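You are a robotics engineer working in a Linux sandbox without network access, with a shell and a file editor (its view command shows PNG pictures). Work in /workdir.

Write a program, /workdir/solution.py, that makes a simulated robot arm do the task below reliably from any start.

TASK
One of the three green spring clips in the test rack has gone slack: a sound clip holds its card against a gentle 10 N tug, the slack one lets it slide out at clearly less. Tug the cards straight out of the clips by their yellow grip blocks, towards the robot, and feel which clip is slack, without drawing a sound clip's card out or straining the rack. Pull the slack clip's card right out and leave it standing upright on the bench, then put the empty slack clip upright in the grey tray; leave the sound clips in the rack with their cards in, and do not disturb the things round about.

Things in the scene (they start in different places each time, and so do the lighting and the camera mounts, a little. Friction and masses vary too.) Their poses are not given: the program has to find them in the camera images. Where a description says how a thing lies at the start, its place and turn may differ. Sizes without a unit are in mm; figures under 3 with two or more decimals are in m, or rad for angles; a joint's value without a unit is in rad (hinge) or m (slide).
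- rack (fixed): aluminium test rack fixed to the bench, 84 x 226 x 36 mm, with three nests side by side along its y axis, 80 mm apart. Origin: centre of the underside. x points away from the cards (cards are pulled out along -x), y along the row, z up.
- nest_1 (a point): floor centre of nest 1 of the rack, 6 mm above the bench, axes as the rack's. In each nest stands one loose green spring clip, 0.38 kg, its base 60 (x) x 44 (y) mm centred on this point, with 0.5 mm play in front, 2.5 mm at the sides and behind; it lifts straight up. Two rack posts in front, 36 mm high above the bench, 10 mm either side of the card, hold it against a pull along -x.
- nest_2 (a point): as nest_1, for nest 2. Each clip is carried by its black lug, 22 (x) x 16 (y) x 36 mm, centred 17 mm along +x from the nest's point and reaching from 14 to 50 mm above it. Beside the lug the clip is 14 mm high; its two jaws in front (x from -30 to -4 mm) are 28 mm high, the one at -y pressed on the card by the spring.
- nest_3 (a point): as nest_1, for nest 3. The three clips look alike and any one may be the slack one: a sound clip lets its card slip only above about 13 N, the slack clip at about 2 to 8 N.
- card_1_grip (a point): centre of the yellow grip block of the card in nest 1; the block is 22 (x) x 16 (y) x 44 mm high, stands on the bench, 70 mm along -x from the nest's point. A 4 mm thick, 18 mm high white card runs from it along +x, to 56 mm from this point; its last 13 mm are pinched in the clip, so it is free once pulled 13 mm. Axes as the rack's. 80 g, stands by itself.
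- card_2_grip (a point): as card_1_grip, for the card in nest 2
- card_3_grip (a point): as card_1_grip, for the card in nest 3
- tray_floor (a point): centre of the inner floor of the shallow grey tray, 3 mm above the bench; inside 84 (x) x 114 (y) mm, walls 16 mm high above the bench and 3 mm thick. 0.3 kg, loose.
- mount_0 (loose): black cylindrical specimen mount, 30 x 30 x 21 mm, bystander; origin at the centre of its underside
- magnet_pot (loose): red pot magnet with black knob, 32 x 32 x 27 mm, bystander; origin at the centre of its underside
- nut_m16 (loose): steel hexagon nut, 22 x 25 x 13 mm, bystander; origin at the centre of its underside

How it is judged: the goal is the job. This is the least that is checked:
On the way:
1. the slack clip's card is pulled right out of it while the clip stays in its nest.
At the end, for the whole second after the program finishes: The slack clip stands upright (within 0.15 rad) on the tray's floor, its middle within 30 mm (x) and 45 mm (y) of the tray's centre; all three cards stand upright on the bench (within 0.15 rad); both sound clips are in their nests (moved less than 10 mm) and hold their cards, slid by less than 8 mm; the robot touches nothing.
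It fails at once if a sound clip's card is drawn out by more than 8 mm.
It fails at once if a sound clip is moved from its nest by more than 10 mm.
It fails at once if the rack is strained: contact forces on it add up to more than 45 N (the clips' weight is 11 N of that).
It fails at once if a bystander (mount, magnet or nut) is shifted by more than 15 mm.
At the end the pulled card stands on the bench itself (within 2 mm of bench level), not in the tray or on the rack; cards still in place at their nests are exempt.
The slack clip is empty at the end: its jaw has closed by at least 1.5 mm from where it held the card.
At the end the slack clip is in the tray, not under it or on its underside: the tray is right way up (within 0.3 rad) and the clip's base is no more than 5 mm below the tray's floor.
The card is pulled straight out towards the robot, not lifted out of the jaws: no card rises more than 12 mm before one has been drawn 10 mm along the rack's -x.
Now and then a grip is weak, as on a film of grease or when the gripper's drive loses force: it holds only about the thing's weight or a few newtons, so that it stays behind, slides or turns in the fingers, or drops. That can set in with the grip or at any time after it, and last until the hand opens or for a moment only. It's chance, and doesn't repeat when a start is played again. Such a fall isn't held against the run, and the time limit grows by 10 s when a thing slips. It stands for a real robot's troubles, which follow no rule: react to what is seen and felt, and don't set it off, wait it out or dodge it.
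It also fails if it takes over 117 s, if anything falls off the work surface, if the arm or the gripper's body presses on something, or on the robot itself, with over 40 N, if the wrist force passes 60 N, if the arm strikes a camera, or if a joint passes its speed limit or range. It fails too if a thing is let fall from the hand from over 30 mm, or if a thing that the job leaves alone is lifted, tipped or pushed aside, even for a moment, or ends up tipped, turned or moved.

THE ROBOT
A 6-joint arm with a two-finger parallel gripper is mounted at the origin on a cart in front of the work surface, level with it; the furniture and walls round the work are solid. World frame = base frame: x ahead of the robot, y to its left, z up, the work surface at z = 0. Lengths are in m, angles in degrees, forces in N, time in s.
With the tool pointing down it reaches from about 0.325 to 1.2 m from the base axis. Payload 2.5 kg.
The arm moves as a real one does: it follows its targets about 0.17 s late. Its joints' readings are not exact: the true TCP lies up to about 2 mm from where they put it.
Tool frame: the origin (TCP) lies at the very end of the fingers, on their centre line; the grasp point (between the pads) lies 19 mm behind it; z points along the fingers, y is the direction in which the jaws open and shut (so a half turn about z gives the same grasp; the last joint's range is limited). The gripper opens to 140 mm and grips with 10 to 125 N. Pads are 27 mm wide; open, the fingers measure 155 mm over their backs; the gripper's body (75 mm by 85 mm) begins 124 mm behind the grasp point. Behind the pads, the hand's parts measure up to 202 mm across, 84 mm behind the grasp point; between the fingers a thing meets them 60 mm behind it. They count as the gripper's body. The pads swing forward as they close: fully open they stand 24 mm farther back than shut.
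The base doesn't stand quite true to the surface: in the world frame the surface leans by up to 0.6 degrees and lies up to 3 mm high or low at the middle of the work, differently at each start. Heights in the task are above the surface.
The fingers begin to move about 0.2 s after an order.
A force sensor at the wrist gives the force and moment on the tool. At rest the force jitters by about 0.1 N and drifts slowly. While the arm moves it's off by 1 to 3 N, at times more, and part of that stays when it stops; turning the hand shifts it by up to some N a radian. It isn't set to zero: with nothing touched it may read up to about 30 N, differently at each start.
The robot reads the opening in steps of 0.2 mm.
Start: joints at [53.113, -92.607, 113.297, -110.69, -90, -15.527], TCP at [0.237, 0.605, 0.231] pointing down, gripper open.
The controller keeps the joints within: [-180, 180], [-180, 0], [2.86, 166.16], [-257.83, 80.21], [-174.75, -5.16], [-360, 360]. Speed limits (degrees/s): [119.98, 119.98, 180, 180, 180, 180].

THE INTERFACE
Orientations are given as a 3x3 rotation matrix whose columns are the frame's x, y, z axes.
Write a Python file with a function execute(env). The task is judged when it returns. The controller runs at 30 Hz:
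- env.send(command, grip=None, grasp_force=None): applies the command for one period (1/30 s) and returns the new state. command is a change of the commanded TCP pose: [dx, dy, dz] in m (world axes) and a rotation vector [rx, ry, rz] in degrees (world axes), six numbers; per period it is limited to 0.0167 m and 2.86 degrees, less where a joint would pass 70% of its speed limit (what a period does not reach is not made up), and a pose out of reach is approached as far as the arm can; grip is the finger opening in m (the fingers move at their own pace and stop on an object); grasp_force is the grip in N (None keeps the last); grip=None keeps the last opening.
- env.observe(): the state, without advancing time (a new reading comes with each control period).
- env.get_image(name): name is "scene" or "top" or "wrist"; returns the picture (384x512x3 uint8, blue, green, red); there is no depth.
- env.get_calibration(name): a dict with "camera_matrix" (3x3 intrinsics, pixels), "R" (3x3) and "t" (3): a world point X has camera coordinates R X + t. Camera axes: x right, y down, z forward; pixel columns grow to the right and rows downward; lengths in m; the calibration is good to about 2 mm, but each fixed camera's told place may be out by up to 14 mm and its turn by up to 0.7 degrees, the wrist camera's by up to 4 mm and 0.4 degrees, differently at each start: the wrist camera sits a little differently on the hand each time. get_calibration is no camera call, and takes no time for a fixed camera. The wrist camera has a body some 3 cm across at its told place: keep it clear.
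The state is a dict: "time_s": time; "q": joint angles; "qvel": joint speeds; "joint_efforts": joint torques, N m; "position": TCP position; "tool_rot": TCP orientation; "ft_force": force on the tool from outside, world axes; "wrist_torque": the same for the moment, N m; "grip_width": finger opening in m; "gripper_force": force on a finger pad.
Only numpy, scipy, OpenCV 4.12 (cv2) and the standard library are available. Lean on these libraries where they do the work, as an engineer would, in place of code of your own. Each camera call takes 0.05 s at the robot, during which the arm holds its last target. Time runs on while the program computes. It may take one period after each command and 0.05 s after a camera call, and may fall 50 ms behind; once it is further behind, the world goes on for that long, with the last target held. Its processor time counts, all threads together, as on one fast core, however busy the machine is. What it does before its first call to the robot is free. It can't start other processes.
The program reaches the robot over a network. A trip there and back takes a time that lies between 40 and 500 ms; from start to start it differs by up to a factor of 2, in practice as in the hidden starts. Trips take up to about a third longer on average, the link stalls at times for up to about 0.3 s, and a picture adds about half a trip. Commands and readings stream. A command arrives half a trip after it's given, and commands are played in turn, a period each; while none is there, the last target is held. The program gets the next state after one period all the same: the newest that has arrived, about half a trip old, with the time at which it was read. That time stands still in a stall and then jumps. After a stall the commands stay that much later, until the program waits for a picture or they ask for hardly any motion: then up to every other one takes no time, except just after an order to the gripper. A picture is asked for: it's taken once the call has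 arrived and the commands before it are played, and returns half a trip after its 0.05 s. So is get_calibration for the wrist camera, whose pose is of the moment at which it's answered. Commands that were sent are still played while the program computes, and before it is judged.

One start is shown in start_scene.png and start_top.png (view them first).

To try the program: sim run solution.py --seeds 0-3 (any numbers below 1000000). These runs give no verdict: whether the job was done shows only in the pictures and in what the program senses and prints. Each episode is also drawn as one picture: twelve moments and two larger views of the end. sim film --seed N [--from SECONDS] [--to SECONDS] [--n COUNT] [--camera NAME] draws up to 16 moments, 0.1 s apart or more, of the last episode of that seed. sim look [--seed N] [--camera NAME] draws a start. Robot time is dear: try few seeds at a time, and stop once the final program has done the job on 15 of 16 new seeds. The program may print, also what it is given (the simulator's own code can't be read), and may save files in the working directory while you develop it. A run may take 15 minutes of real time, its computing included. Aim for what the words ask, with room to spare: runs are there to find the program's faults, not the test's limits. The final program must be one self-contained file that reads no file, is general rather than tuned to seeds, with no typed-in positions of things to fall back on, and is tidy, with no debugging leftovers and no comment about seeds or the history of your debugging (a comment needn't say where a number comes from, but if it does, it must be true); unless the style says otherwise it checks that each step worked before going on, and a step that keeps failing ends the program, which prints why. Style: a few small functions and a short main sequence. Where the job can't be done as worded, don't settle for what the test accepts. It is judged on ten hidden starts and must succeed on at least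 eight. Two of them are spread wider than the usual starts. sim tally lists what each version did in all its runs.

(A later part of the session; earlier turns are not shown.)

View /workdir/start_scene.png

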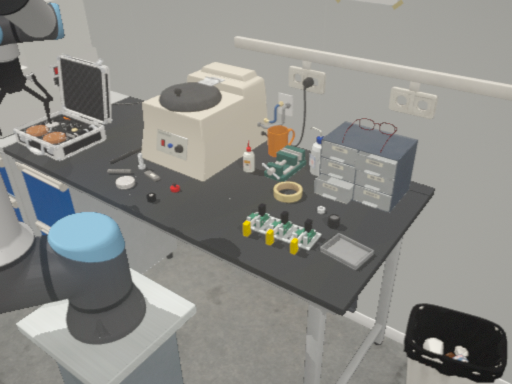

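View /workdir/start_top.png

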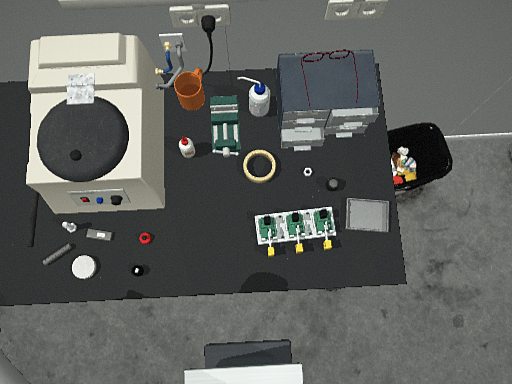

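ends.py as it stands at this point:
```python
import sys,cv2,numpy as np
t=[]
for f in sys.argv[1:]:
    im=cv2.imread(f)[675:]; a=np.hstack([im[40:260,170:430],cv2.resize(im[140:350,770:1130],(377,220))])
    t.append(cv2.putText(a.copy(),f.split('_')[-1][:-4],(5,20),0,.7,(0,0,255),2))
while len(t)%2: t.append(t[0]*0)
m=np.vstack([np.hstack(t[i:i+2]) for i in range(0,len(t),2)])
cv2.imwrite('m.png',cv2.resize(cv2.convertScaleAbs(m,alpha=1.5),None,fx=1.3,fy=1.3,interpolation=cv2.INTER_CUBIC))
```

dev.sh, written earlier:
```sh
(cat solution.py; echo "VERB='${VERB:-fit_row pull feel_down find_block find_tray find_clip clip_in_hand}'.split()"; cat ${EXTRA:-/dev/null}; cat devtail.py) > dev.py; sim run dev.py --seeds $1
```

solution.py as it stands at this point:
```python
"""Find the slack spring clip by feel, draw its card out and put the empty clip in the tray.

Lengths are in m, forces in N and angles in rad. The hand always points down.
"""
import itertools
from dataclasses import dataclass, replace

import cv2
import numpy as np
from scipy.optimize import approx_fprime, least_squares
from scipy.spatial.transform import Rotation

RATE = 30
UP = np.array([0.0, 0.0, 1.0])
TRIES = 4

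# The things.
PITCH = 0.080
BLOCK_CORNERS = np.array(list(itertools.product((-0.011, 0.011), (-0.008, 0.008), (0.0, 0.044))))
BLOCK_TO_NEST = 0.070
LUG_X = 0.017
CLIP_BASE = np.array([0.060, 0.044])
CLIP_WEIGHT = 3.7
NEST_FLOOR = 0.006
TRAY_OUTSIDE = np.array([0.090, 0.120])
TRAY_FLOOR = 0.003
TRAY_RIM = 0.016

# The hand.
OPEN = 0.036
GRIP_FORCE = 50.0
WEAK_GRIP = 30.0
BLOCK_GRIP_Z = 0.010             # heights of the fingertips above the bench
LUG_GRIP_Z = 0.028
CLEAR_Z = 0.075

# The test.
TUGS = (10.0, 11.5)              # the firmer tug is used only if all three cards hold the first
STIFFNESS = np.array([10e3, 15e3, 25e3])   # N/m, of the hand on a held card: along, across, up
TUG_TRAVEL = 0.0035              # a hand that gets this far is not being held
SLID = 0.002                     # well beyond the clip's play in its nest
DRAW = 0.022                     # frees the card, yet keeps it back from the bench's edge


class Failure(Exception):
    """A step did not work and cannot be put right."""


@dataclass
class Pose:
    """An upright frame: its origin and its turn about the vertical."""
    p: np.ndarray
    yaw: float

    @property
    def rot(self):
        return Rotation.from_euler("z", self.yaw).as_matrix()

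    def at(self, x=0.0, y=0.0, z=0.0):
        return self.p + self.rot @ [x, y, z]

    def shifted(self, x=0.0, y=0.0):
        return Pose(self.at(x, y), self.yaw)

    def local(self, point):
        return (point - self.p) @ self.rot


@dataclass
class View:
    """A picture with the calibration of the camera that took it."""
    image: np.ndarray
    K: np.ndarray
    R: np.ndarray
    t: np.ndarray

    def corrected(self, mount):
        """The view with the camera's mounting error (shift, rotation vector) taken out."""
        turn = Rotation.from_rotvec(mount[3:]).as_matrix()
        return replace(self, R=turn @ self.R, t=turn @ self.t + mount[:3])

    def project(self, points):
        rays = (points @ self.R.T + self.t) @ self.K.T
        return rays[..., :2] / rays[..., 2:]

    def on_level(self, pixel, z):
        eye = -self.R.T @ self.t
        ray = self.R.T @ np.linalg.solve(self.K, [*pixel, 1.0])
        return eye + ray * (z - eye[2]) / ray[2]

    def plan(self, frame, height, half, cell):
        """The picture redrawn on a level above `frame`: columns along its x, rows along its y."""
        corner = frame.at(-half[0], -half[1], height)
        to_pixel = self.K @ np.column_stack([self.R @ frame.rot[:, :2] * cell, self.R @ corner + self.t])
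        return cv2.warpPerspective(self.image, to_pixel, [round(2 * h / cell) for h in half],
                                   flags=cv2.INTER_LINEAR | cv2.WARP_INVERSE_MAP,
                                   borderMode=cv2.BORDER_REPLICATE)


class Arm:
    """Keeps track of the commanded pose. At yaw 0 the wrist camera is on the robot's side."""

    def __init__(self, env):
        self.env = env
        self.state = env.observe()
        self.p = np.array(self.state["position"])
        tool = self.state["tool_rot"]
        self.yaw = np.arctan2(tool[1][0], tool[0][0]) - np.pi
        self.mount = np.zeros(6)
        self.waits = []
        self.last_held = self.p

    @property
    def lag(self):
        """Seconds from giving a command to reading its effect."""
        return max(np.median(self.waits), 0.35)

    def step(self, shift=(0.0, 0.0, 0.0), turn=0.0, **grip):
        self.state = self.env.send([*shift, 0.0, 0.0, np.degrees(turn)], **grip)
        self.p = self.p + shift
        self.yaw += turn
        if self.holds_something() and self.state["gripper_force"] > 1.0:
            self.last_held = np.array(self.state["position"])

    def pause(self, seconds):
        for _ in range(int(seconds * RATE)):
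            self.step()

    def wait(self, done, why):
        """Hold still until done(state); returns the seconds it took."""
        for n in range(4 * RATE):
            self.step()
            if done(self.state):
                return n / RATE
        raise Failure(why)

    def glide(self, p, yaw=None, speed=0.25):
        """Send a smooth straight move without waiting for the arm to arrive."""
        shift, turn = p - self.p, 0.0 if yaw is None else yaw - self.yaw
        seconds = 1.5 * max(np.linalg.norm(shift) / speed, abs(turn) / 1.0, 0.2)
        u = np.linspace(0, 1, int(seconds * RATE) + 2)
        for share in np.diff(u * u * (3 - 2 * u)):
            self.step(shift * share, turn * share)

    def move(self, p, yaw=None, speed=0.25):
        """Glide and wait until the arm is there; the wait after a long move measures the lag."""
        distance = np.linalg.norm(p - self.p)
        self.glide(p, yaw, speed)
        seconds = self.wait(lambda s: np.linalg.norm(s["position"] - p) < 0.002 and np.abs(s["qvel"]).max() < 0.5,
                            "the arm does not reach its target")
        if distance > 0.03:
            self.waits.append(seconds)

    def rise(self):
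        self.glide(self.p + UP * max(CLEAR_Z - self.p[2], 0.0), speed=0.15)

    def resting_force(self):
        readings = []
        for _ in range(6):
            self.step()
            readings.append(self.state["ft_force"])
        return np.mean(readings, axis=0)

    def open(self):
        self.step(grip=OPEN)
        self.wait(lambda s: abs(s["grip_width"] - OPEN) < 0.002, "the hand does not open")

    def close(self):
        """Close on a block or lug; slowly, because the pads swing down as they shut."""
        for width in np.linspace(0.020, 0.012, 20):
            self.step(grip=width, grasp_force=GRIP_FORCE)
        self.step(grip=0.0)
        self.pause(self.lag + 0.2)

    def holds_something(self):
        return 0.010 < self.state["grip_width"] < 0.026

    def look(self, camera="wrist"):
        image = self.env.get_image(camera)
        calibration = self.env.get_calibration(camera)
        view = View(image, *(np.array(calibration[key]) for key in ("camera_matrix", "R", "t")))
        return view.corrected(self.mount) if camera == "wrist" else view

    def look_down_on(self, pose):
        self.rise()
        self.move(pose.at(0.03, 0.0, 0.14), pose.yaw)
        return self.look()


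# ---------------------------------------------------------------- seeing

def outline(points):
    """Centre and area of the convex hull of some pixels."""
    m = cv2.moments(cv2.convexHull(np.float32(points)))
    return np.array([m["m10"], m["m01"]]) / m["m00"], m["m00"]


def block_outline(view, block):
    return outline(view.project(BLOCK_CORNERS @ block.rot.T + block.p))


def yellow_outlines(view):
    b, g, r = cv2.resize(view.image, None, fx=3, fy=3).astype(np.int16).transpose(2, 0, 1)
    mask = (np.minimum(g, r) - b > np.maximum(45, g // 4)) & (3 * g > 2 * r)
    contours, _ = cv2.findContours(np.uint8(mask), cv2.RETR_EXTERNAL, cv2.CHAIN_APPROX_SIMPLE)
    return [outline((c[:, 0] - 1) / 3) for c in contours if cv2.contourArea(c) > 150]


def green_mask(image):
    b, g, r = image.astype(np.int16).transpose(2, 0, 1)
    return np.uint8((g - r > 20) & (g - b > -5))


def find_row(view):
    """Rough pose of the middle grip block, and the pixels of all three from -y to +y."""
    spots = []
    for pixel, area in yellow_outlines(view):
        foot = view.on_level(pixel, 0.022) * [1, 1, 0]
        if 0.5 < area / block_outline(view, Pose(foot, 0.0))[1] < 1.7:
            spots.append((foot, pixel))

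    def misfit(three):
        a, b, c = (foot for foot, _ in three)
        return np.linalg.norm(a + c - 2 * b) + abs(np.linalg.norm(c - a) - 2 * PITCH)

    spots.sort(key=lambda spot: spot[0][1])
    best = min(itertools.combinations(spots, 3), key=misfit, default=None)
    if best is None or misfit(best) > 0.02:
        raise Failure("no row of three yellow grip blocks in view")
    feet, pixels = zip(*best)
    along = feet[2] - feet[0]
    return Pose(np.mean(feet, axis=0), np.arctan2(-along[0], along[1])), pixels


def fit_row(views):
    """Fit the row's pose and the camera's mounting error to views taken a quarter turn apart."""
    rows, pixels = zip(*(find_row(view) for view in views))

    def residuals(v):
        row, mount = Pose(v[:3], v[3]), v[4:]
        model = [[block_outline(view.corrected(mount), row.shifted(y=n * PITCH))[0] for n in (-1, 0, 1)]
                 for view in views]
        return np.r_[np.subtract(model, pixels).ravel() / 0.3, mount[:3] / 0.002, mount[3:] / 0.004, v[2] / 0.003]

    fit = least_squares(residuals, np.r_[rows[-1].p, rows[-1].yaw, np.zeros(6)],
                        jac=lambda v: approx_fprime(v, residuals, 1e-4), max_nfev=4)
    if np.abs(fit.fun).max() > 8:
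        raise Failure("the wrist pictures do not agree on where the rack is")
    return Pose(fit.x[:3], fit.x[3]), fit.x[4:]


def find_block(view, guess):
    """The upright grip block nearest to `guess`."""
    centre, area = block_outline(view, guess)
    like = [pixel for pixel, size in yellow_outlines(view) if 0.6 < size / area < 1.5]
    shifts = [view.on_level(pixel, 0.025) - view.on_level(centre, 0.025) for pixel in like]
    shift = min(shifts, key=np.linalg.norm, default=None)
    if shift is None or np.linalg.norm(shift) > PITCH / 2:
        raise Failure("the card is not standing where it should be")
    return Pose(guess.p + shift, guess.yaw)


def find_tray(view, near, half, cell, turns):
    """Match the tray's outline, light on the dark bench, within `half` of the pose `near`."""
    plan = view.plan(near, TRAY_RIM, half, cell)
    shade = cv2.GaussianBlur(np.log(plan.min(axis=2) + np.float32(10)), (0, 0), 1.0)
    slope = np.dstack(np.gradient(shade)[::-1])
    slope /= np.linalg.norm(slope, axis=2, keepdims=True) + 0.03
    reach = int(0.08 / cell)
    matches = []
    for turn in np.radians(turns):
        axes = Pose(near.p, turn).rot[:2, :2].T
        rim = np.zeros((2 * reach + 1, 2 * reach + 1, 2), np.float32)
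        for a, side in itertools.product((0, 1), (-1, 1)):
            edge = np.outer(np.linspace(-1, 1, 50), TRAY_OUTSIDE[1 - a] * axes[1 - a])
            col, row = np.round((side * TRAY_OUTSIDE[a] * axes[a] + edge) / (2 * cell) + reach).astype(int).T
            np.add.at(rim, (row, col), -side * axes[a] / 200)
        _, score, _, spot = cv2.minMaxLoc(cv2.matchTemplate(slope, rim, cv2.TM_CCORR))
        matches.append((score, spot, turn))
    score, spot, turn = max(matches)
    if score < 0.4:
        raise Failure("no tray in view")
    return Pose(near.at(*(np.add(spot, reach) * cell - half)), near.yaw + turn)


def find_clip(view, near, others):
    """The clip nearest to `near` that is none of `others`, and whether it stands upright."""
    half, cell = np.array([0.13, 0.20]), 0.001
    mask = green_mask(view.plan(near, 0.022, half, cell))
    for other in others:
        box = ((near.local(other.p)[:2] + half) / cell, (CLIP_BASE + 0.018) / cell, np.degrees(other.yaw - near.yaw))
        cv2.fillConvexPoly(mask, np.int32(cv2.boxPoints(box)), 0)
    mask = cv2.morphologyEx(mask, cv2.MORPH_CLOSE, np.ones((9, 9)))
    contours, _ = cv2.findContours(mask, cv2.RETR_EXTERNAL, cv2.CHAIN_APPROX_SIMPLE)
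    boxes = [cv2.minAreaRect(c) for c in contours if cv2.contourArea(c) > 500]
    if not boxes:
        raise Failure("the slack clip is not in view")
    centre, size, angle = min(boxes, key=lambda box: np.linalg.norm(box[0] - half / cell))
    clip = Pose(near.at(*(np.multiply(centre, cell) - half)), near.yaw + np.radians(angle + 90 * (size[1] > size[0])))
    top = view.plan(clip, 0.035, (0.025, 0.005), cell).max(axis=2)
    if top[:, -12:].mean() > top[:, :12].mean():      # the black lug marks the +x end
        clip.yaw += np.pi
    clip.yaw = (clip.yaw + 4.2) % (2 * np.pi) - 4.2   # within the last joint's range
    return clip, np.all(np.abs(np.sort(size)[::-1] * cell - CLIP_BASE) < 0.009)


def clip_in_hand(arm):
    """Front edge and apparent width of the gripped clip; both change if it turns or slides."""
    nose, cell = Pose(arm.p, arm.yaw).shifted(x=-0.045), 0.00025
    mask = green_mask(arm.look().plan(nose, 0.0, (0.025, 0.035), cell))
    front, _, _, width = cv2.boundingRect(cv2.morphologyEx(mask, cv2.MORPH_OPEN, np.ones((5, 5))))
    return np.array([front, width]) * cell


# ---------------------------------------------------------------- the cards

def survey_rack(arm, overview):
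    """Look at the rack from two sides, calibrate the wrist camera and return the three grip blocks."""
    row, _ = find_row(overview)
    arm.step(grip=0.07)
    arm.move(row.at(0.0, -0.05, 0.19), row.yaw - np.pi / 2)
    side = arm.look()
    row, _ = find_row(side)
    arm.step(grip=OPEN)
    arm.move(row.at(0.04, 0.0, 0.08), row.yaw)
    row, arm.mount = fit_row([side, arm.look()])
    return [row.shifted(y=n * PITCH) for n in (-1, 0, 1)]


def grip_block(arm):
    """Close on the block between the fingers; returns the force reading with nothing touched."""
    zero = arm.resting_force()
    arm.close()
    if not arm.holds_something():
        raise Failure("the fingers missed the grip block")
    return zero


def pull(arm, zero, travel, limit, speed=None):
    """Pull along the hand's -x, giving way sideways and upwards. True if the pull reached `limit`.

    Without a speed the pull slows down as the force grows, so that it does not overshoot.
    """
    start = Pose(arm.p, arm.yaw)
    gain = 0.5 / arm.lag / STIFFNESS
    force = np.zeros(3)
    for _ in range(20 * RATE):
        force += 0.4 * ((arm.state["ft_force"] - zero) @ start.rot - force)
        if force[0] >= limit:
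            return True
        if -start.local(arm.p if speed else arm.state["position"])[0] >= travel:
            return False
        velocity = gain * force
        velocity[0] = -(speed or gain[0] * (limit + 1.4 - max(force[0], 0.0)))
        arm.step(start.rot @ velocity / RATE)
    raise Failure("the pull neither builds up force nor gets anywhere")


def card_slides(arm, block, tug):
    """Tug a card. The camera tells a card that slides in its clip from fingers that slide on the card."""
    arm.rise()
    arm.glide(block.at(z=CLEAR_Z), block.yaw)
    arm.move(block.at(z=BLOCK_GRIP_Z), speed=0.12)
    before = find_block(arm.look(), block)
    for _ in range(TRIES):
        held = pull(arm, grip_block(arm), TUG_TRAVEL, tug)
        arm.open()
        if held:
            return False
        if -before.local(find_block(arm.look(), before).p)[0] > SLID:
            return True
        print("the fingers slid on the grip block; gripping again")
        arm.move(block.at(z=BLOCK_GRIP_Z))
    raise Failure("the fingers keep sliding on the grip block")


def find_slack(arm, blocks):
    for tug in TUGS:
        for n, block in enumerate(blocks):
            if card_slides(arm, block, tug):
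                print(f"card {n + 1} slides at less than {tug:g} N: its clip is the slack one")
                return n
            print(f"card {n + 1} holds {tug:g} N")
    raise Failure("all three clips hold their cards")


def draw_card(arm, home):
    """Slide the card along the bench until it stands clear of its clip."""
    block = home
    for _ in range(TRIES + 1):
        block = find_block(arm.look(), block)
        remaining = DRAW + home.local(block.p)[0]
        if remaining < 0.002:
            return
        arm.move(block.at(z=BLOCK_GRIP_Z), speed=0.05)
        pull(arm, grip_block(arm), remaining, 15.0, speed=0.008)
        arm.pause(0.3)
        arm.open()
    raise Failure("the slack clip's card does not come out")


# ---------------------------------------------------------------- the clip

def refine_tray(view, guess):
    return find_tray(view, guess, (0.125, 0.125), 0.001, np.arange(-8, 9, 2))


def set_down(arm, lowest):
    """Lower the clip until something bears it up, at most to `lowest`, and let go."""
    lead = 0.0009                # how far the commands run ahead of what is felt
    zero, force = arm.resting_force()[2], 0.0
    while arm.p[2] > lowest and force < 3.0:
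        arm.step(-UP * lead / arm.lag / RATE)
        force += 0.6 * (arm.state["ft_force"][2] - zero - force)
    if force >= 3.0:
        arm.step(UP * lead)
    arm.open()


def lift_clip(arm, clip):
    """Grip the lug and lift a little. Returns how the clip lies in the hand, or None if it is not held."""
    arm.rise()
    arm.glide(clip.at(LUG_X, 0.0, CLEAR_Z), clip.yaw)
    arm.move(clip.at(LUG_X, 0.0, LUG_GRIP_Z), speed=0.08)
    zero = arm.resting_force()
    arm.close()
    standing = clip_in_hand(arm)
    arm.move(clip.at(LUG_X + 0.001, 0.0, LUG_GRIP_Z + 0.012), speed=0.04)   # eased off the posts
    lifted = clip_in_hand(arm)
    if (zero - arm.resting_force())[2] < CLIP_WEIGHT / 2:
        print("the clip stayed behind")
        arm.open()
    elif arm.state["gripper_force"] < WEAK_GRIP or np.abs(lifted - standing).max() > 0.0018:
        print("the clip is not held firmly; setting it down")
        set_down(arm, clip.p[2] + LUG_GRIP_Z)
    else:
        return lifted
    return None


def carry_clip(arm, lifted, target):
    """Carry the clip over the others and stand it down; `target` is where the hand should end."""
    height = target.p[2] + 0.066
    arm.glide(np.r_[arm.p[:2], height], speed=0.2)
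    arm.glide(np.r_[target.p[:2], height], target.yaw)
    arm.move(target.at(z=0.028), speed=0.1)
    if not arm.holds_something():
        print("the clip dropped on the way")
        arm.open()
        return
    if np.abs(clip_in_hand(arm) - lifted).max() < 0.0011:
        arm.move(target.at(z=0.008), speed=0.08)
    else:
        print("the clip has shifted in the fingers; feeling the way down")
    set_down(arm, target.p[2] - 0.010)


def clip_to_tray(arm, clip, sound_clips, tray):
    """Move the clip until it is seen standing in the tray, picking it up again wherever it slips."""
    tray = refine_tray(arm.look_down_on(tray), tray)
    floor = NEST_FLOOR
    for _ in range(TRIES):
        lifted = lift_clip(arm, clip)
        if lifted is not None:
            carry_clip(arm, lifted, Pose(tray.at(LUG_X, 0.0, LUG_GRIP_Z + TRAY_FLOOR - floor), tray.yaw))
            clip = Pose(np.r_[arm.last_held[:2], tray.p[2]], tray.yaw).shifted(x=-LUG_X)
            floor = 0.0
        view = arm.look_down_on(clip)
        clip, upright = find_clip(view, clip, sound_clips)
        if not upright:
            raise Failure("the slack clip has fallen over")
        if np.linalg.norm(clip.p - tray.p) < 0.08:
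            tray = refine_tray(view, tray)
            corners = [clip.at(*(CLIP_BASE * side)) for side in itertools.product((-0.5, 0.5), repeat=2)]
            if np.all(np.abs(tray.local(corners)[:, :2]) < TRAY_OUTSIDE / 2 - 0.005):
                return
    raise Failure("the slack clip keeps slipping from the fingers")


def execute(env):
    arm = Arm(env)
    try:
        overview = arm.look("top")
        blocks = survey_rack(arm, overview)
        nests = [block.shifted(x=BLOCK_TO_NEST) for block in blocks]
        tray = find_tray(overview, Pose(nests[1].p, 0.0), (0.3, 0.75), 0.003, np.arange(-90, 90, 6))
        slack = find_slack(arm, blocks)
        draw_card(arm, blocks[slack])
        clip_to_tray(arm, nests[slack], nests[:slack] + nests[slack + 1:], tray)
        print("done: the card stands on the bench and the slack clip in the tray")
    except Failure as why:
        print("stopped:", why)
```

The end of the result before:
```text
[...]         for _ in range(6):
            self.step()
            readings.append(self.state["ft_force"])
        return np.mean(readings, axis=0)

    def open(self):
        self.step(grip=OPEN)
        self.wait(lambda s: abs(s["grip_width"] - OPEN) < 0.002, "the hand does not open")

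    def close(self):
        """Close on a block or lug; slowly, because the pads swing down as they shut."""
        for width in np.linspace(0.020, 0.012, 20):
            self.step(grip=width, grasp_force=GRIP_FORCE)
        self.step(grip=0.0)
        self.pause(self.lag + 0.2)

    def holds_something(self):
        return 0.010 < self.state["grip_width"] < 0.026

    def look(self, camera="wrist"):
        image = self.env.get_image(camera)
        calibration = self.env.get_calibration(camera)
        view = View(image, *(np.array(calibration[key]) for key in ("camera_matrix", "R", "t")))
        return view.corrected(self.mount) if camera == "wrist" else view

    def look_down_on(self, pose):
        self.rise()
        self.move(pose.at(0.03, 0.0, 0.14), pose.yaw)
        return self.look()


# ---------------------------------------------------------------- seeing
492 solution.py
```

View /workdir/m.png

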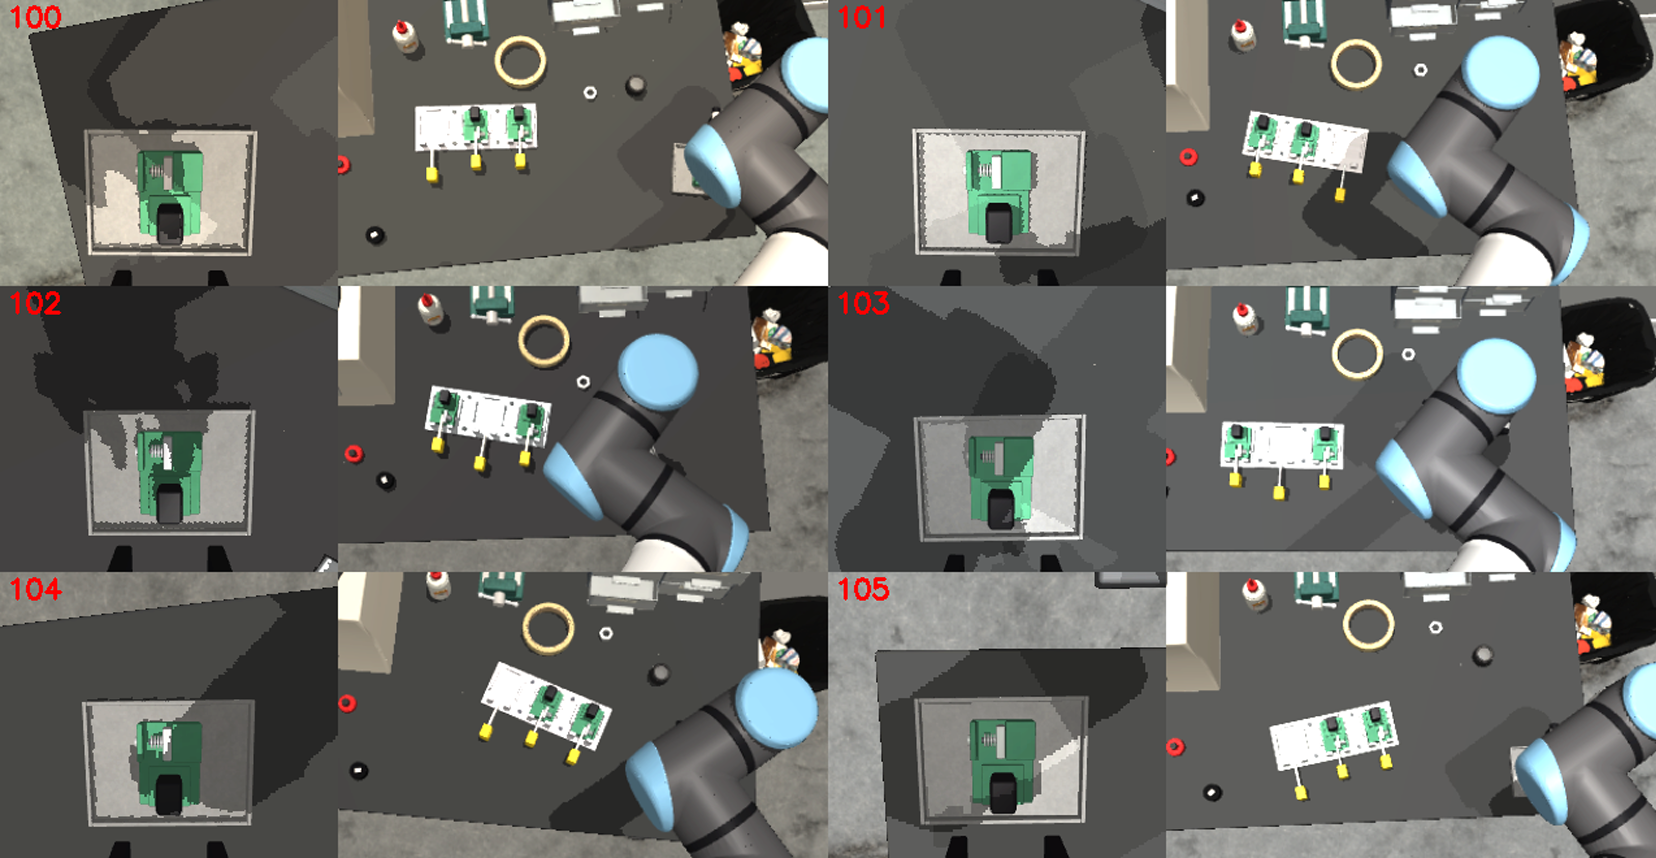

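```bash
cd /workdir; sed -i 's/range(20 \* RATE)/range(30 * RATE)/; s/target.p\[2\] + 0.066/target.p[2] + 0.071/; s|abs(turn) / 1.0, 0.2)|abs(turn) / TURN_SPEED, 0.2)|; s/^OPEN = 0.036/TURN_SPEED = 1.0\nOPEN = 0.036/' solution.py; sed -n '310,$p' solution.py; sim run solution.py --seeds 200-207
```

```text
    nose, cell = Pose(arm.p, arm.yaw).shifted(x=-0.045), 0.00025
    mask = green_mask(arm.look().plan(nose, 0.0, (0.025, 0.035), cell))
    front, _, _, width = cv2.boundingRect(cv2.morphologyEx(mask, cv2.MORPH_OPEN, np.ones((5, 5))))
    return np.array([front, width]) * cell


# ---------------------------------------------------------------- the cards

def survey_rack(arm, overview):
    """Look at the rack from two sides, calibrate the wrist camera and return the three grip blocks."""
    row, _ = find_row(overview)
    arm.step(grip=0.07)
    arm.move(row.at(0.0, -0.05, 0.19), row.yaw - np.pi / 2)
    side = arm.look()
    row, _ = find_row(side)
    arm.step(grip=OPEN)
    arm.move(row.at(0.04, 0.0, 0.08), row.yaw)
    row, arm.mount = fit_row([side, arm.look()])
    return [row.shifted(y=n * PITCH) for n in (-1, 0, 1)]


def grip_block(arm):
    """Close on the block between the fingers; returns the force reading with nothing touched."""
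    zero = arm.resting_force()
    arm.close()
    if not arm.holds_something():
        raise Failure("the fingers missed the grip block")
    return zero


def pull(arm, zero, travel, limit, speed=None):
    """Pull along the hand's -x, giving way sideways and upwards. True if the pull reached `limit`.

    Without a speed the pull slows down as the force grows, so that it does not overshoot.
    """
    start = Pose(arm.p, arm.yaw)
    gain = 0.5 / arm.lag / STIFFNESS
    force = np.zeros(3)
    for _ in range(30 * RATE):
        force += 0.4 * ((arm.state["ft_force"] - zero) @ start.rot - force)
        if force[0] >= limit:
            return True
        if -start.local(arm.p if speed else arm.state["position"])[0] >= travel:
            return False
        velocity = gain * force
        velocity[0] = -(speed or gain[0] * (limit + 1.4 - max(force[0], 0.0)))
        arm.step(start.rot @ velocity / RATE)
    raise Failure("the pull neither builds up force nor gets anywhere")


def card_slides(arm, block, tug):
    """Tug a card. The camera tells a card that slides in its clip from fingers that slide on the card."""
    arm.rise()
    arm.glide(block.at(z=CLEAR_Z), block.yaw)
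    arm.move(block.at(z=BLOCK_GRIP_Z), speed=0.12)
    before = find_block(arm.look(), block)
    for _ in range(TRIES):
        held = pull(arm, grip_block(arm), TUG_TRAVEL, tug)
        arm.open()
        if held:
            return False
        if -before.local(find_block(arm.look(), before).p)[0] > SLID:
            return True
        print("the fingers slid on the grip block; gripping again")
        arm.move(block.at(z=BLOCK_GRIP_Z))
    raise Failure("the fingers keep sliding on the grip block")


def find_slack(arm, blocks):
    for tug in TUGS:
        for n, block in enumerate(blocks):
            if card_slides(arm, block, tug):
                print(f"card {n + 1} slides at less than {tug:g} N: its clip is the slack one")
                return n
            print(f"card {n + 1} holds {tug:g} N")
    raise Failure("all three clips hold their cards")


def draw_card(arm, home):
    """Slide the card along the bench until it stands clear of its clip."""
    block = home
    for _ in range(TRIES + 1):
        block = find_block(arm.look(), block)
        remaining = DRAW + home.local(block.p)[0]
        if remaining < 0.002:
            return
        arm.move(block.at(z=BLOCK_GRIP_Z), speed=0.05)
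        pull(arm, grip_block(arm), remaining, 15.0, speed=0.008)
        arm.pause(0.3)
        arm.open()
    raise Failure("the slack clip's card does not come out")


# ---------------------------------------------------------------- the clip

def refine_tray(view, guess):
    return find_tray(view, guess, (0.125, 0.125), 0.001, np.arange(-8, 9, 2))


def set_down(arm, lowest):
    """Lower the clip until something bears it up, at most to `lowest`, and let go."""
    lead = 0.0009                # how far the commands run ahead of what is felt
    zero, force = arm.resting_force()[2], 0.0
    while arm.p[2] > lowest and force < 3.0:
        arm.step(-UP * lead / arm.lag / RATE)
        force += 0.6 * (arm.state["ft_force"][2] - zero - force)
    if force >= 3.0:
        arm.step(UP * lead)
    arm.open()


def lift_clip(arm, clip):
    """Grip the lug and lift a little. Returns how the clip lies in the hand, or None if it is not held."""
    arm.rise()
    arm.glide(clip.at(LUG_X, 0.0, CLEAR_Z), clip.yaw)
    arm.move(clip.at(LUG_X, 0.0, LUG_GRIP_Z), speed=0.08)
    zero = arm.resting_force()
    arm.close()
    standing = clip_in_hand(arm)
    arm.move(clip.at(LUG_X + 0.001, 0.0, LUG_GRIP_Z + 0.012), speed=0.04)   # eased off the posts
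    lifted = clip_in_hand(arm)
    if (zero - arm.resting_force())[2] < CLIP_WEIGHT / 2:
        print("the clip stayed behind")
        arm.open()
    elif arm.state["gripper_force"] < WEAK_GRIP or np.abs(lifted - standing).max() > 0.0018:
        print("the clip is not held firmly; setting it down")
        set_down(arm, clip.p[2] + LUG_GRIP_Z)
    else:
        return lifted
    return None


def carry_clip(arm, lifted, target):
    """Carry the clip over the others and stand it down; `target` is where the hand should end."""
    height = target.p[2] + 0.071
    arm.glide(np.r_[arm.p[:2], height], speed=0.2)
    arm.glide(np.r_[target.p[:2], height], target.yaw)
    arm.move(target.at(z=0.028), speed=0.1)
    if not arm.holds_something():
        print("the clip dropped on the way")
        arm.open()
        return
    if np.abs(clip_in_hand(arm) - lifted).max() < 0.0011:
        arm.move(target.at(z=0.008), speed=0.08)
    else:
        print("the clip has shifted in the fingers; feeling the way down")
    set_down(arm, target.p[2] - 0.010)


def clip_to_tray(arm, clip, sound_clips, tray):
    """Move the clip until it is seen standing in the tray, picking it up again wherever it slips."""
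    tray = refine_tray(arm.look_down_on(tray), tray)
    floor = NEST_FLOOR
    for _ in range(TRIES):
        lifted = lift_clip(arm, clip)
        if lifted is not None:
            carry_clip(arm, lifted, Pose(tray.at(LUG_X, 0.0, LUG_GRIP_Z + TRAY_FLOOR - floor), tray.yaw))
            clip = Pose(np.r_[arm.last_held[:2], tray.p[2]], tray.yaw).shifted(x=-LUG_X)
            floor = 0.0
        view = arm.look_down_on(clip)
        clip, upright = find_clip(view, clip, sound_clips)
        if not upright:
            raise Failure("the slack clip has fallen over")
        if np.linalg.norm(clip.p - tray.p) < 0.08:
            tray = refine_tray(view, tray)
            corners = [clip.at(*(CLIP_BASE * side)) for side in itertools.product((-0.5, 0.5), repeat=2)]
            if np.all(np.abs(tray.local(corners)[:, :2]) < TRAY_OUTSIDE / 2 - 0.005):
                return
    raise Failure("the slack clip keeps slipping from the fingers")


def execute(env):
    arm = Arm(env)
    try:
        overview = arm.look("top")
        blocks = survey_rack(arm, overview)
        nests = [block.shifted(x=BLOCK_TO_NEST) for block in blocks]
        tray = find_tray(overview, Pose(nests[1].p, 0.0), (0.3, 0.75), 0.003, np.arange(-90, 90, 6))
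        slack = find_slack(arm, blocks)
        draw_card(arm, blocks[slack])
        clip_to_tray(arm, nests[slack], nests[:slack] + nests[slack + 1:], tray)
        print("done: the card stands on the bench and the slack clip in the tray")
    except Failure as why:
        print("stopped:", why)
seed 200: ran (64.51 s, 1.0 s of it while the program computed)
  peaks (forces smoothed over 0.04 s; joint_speed as a share of its limit): {'wrist_N': 13.15, 'joint_speed': 0.28}
  printed:
    card 1 holds 10 N
    card 2 holds 10 N
    card 3 slides at less than 10 N: its clip is the slack one
    done: the card stands on the bench and the slack clip in the tray
seed 201: ran (50.76 s, 0.55 s of it while the program computed)
  peaks (forces smoothed over 0.04 s; joint_speed as a share of its limit): {'wrist_N': 14.06, 'joint_speed': 0.3}
  printed:
    card 1 slides at less than 10 N: its clip is the slack one
    done: the card stands on the bench and the slack clip in the tray
seed 202: ran (68.3 s, 0.96 s of it while the program computed)
  peaks (forces smoothed over 0.04 s; joint_speed as a share of its limit): {'wrist_N': 15.31, 'joint_speed': 0.29}
  printed:
    card 1 holds 10 N
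    card 2 holds 10 N
    card 3 slides at less than 10 N: its clip is the slack one
    done: the card stands on the bench and the slack clip in the tray
seed 203: ran (64.84 s, 0.9 s of it while the program computed)
  peaks (forces smoothed over 0.04 s; joint_speed as a share of its limit): {'wrist_N': 19.01, 'joint_speed': 0.3}
  printed:
    card 1 holds 10 N
    card 2 holds 10 N
    card 3 slides at less than 10 N: its clip is the slack one
    done: the card stands on the bench and the slack clip in the tray
seed 204: ran (54.81 s, 1.15 s of it while the program computed)
  peaks (forces smoothed over 0.04 s; joint_speed as a share of its limit): {'wrist_N': 16.49, 'joint_speed': 0.29}
  printed:
    card 1 slides at less than 10 N: its clip is the slack one
    done: the card stands on the bench and the slack clip in the tray
seed 205: ran (48.27 s, 1.06 s of it while the program computed)
  peaks (forces smoothed over 0.04 s; joint_speed as a share of its limit): {'wrist_N': 13.75, 'joint_speed': 0.3}
  printed:
    card 1 slides at less than 10 N: its clip is the slack one
    done: the card stands on the bench and the slack clip in the tray
seed 206: ran (57.77 s, 0.92 s of it while the program computed)
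  peaks (forces smoothed over 0.04 s; joint_speed as a share of its limit): {'wrist_N': 15.53, 'joint_speed': 0.28}
  printed:
    card 1 holds 10 N
    card 2 slides at less than 10 N: its clip is the slack one
    done: the card stands on the bench and the slack clip in the tray
seed 207: ran (75.38 s, 1.17 s of it while the program computed)
  peaks (forces smoothed over 0.04 s; joint_speed as a share of its limit): {'wrist_N': 15.33, 'joint_speed': 0.36}
  printed:
    card 1 holds 10 N
    the fingers slid on the grip block; gripping again
    the fingers slid on the grip block; gripping again
    card 2 holds 10 N
    card 3 slides at less than 10 N: its clip is the slack one
    done: the card stands on the bench and the slack clip in the tray
seed 200 drawn, picture: /workdir/pics/film_27_200.png
seed 201 drawn, picture: /workdir/pics/film_27_201.png
seed 202 drawn, picture: /workdir/pics/film_27_202.png
seed 203 drawn, picture: /workdir/pics/film_27_203.png
seed 204 drawn, picture: /workdir/pics/film_27_204.png
seed 205 drawn, picture: /workdir/pics/film_27_205.png
seed 206 drawn, picture: /workdir/pics/film_27_206.png
seed 207 drawn, picture: /workdir/pics/film_27_207.png
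8 run
```

```bash
cd /workdir; python3 ends.py pics/film_27_*; sim run solution.py --seeds 208-215
```

View /workdir/m.png

```text
seed 208: ran (55.42 s, 0.96 s of it while the program computed)
  peaks (forces smoothed over 0.04 s; joint_speed as a share of its limit): {'wrist_N': 14.67, 'joint_speed': 0.37}
  printed:
    card 1 holds 10 N
    card 2 slides at less than 10 N: its clip is the slack one
    done: the card stands on the bench and the slack clip in the tray
seed 209: ran (69.67 s, 1.12 s of it while the program computed)
  peaks (forces smoothed over 0.04 s; joint_speed as a share of its limit): {'wrist_N': 18.92, 'joint_speed': 0.29}
  printed:
    card 1 holds 10 N
    the fingers slid on the grip block; gripping again
    card 2 slides at less than 10 N: its clip is the slack one
    the clip is not held firmly; setting it down
    done: the card stands on the bench and the slack clip in the tray
seed 210: ran (69.6 s, 1.14 s of it while the program computed)
  peaks (forces smoothed over 0.04 s; joint_speed as a share of its limit): {'wrist_N': 16.27, 'joint_speed': 0.3}
  printed:
    card 1 holds 10 N
    the fingers slid on the grip block; gripping again
    the fingers slid on the grip block; gripping again
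    card 2 slides at less than 10 N: its clip is the slack one
    done: the card stands on the bench and the slack clip in the tray
seed 211: ran (72.66 s, 1.14 s of it while the program computed)
  peaks (forces smoothed over 0.04 s; joint_speed as a share of its limit): {'wrist_N': 17.54, 'joint_speed': 0.28}
  printed:
    card 1 holds 10 N
    card 2 holds 10 N
    card 3 slides at less than 10 N: its clip is the slack one
    done: the card stands on the bench and the slack clip in the tray
seed 212: ran (61.83 s, 1.02 s of it while the program computed)
  peaks (forces smoothed over 0.04 s; joint_speed as a share of its limit): {'wrist_N': 16.86, 'joint_speed': 0.32}
  printed:
    card 1 holds 10 N
    card 2 slides at less than 10 N: its clip is the slack one
    done: the card stands on the bench and the slack clip in the tray
seed 213: ran (48.26 s, 1.0 s of it while the program computed)
  peaks (forces smoothed over 0.04 s; joint_speed as a share of its limit): {'wrist_N': 18.1, 'joint_speed': 0.29}
  printed:
    card 1 slides at less than 10 N: its clip is the slack one
    done: the card stands on the bench and the slack clip in the tray
seed 214: ran (58.71 s, 0.89 s of it while the program computed)
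  peaks (forces smoothed over 0.04 s; joint_speed as a share of its limit): {'wrist_N': 19.23, 'joint_speed': 0.31}
  printed:
    card 1 holds 10 N
    card 2 slides at less than 10 N: its clip is the slack one
    done: the card stands on the bench and the slack clip in the tray
seed 215: ran (48.43 s, 1.08 s of it while the program computed)
  peaks (forces smoothed over 0.04 s; joint_speed as a share of its limit): {'wrist_N': 22.24, 'joint_speed': 0.29}
  printed:
    card 1 slides at less than 10 N: its clip is the slack one
    done: the card stands on the bench and the slack clip in the tray
seed 208 drawn, picture: /workdir/pics/film_35_208.png
seed 209 drawn, picture: /workdir/pics/film_35_209.png
seed 210 drawn, picture: /workdir/pics/film_35_210.png
seed 211 drawn, picture: /workdir/pics/film_35_211.png
seed 212 drawn, picture: /workdir/pics/film_35_212.png
seed 213 drawn, picture: /workdir/pics/film_35_213.png
seed 214 drawn, picture: /workdir/pics/film_35_214.png
seed 215 drawn, picture: /workdir/pics/film_35_215.png
8 run
```

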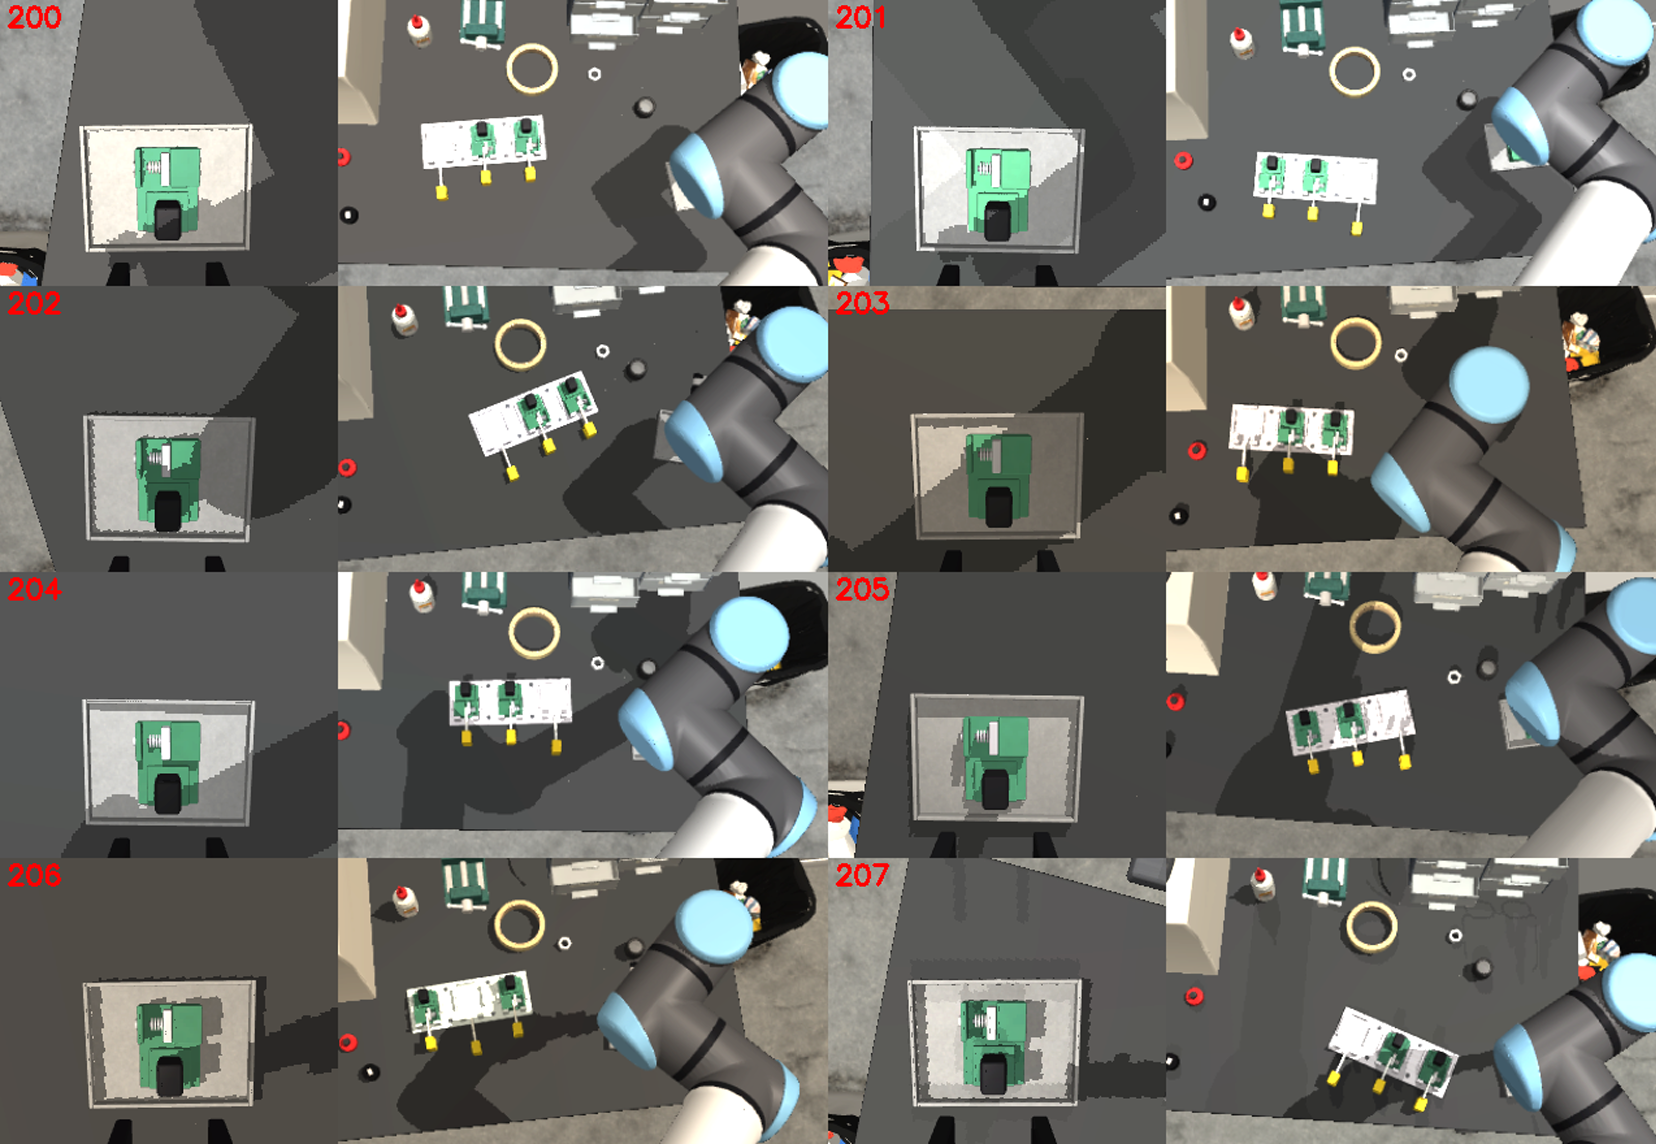

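```bash
cd /workdir; python3 ends.py pics/film_35_*; sim film --seed 209 --from 43 --to 58 --n 12 --camera wrist; sim tally solution.py
```

View /workdir/m.png

```text
picture: /workdir/pics/part_0_209.png
version 1, probe.py: 1 runs, on seeds 1; peak wrist force 0 N, highest fall 0 mm, largest shift of a thing to be left alone 0 mm
version 2, probe.py: 1 runs, on seeds 5; peak wrist force 0 N, highest fall 0 mm, largest shift of a thing to be left alone 0 mm
version 3, probe.py: 1 runs, on seeds 5; peak wrist force 2 N, highest fall 0 mm, largest shift of a thing to be left alone 0 mm
version 4, probe.py: 1 runs, on seeds 2; peak wrist force 16 N, highest fall 0 mm, largest shift of a thing to be left alone 0 mm
version 5, dev.py: 2 runs, on seeds 0-1; peak wrist force 32 N, highest fall 0 mm, largest shift of a thing to be left alone 0 mm
version 6, dev.py: 4 runs, on seeds 12,15,20,40; peak wrist force 34 N, highest fall 0 mm, largest shift of a thing to be left alone 0 mm
version 7, dev.py: 1 runs, on seeds 20; peak wrist force 23 N, highest fall 3 mm, largest shift of a thing to be left alone 0 mm
version 8, dev.py: 1 runs, on seeds 2; peak wrist force 14 N, highest fall 54 mm, largest shift of a thing to be left alone 0 mm
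version 9, dev.py: 1 runs, on seeds 5; peak wrist force 13 N, highest fall 36 mm, largest shift of a thing to be left alone 0 mm
version 10, dev.py: 6 runs, on seeds 100-105; peak wrist force 19 N, highest fall 0 mm, largest shift of a thing to be left alone 0 mm
version 11, solution.py as it stands: 16 runs, on seeds 200-215; peak wrist force 22 N, highest fall 0 mm, largest shift of a thing to be left alone 1 mm
```

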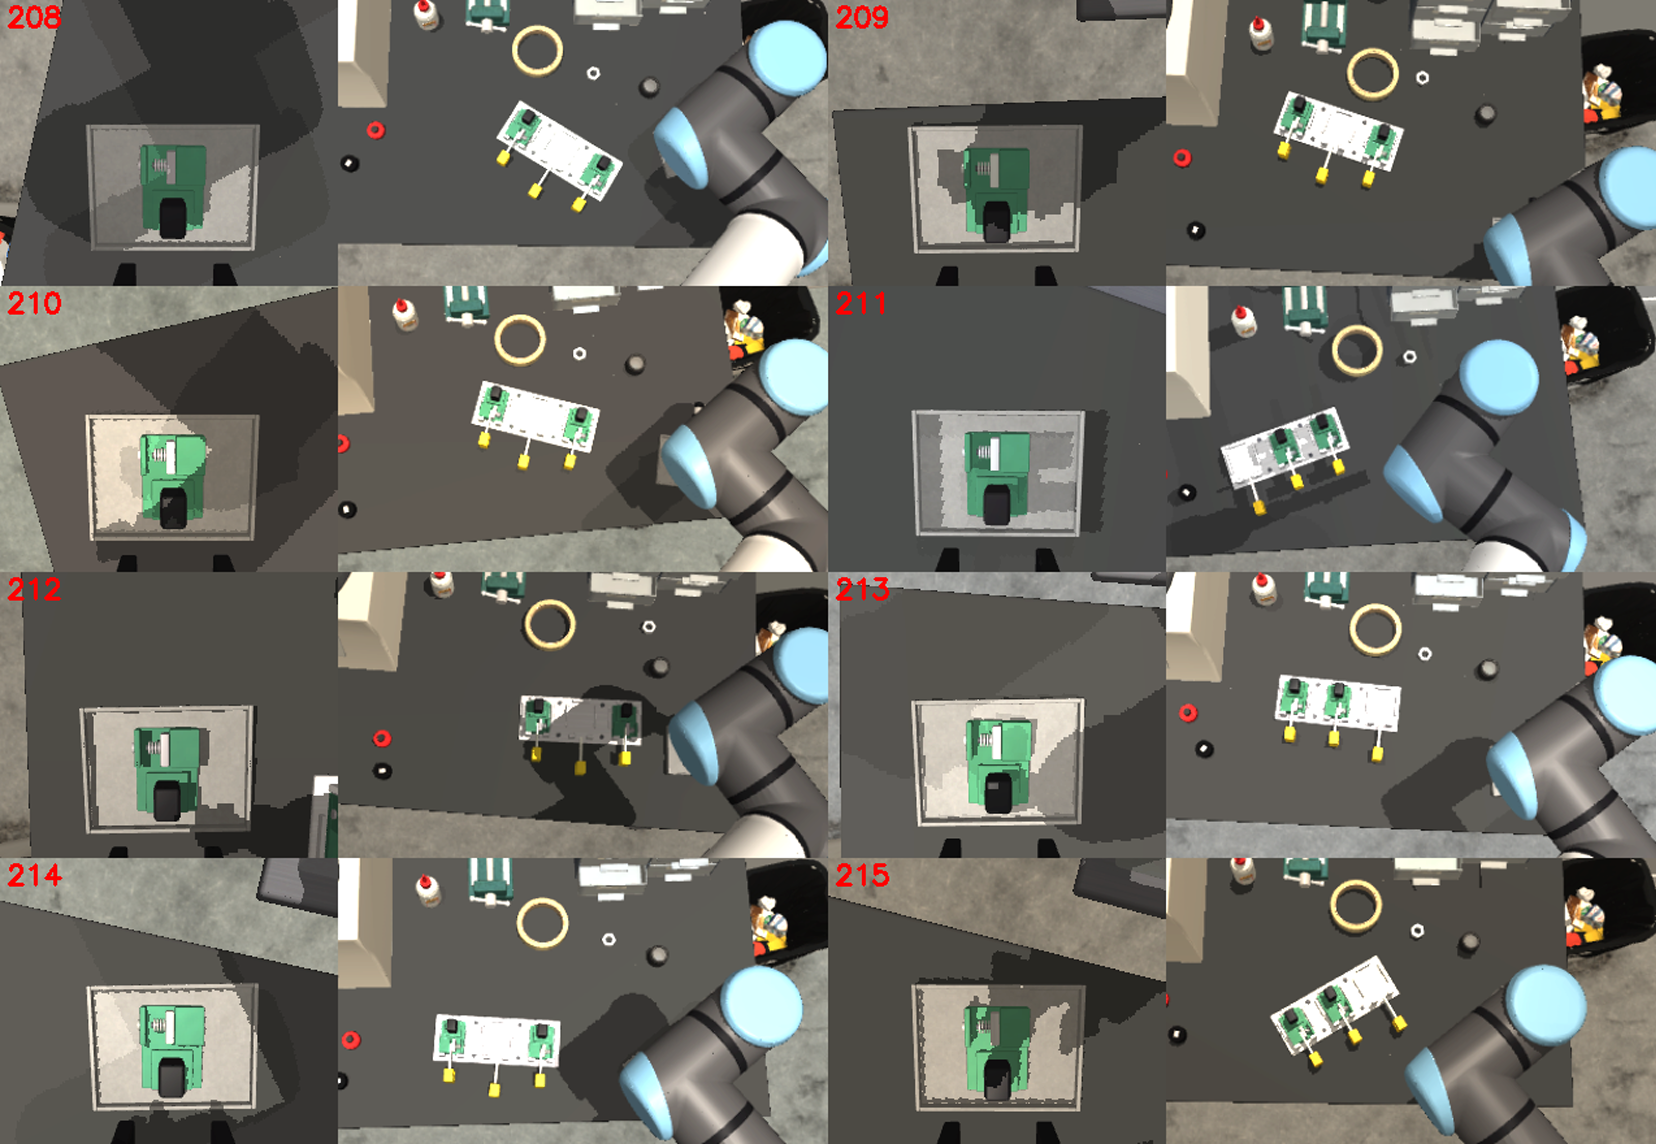

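View /workdir/pics/part_0_209.png

```bash
cd /workdir; rm -rf base.py tray.py probe.py dev.py dev.sh devtail.py inj.py inj2.py t1.py t2.py t3.py tr.py show.py ends.py m.png d __pycache__; ls; sim tally solution.py | tail -1
```

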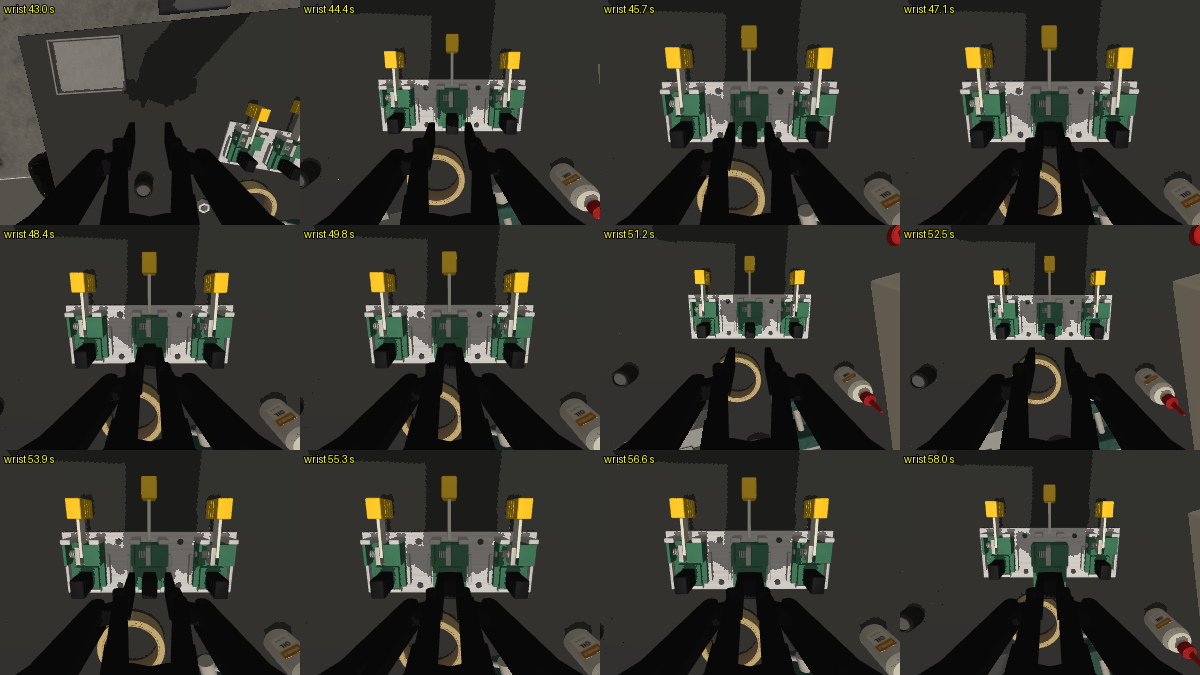

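```text
pics
solution.py
start_scene.png
start_top.png
version 11, solution.py as it stands: 16 runs, on seeds 200-215; peak wrist force 22 N, highest fall 0 mm, largest shift of a thing to be left alone 1 mm
```

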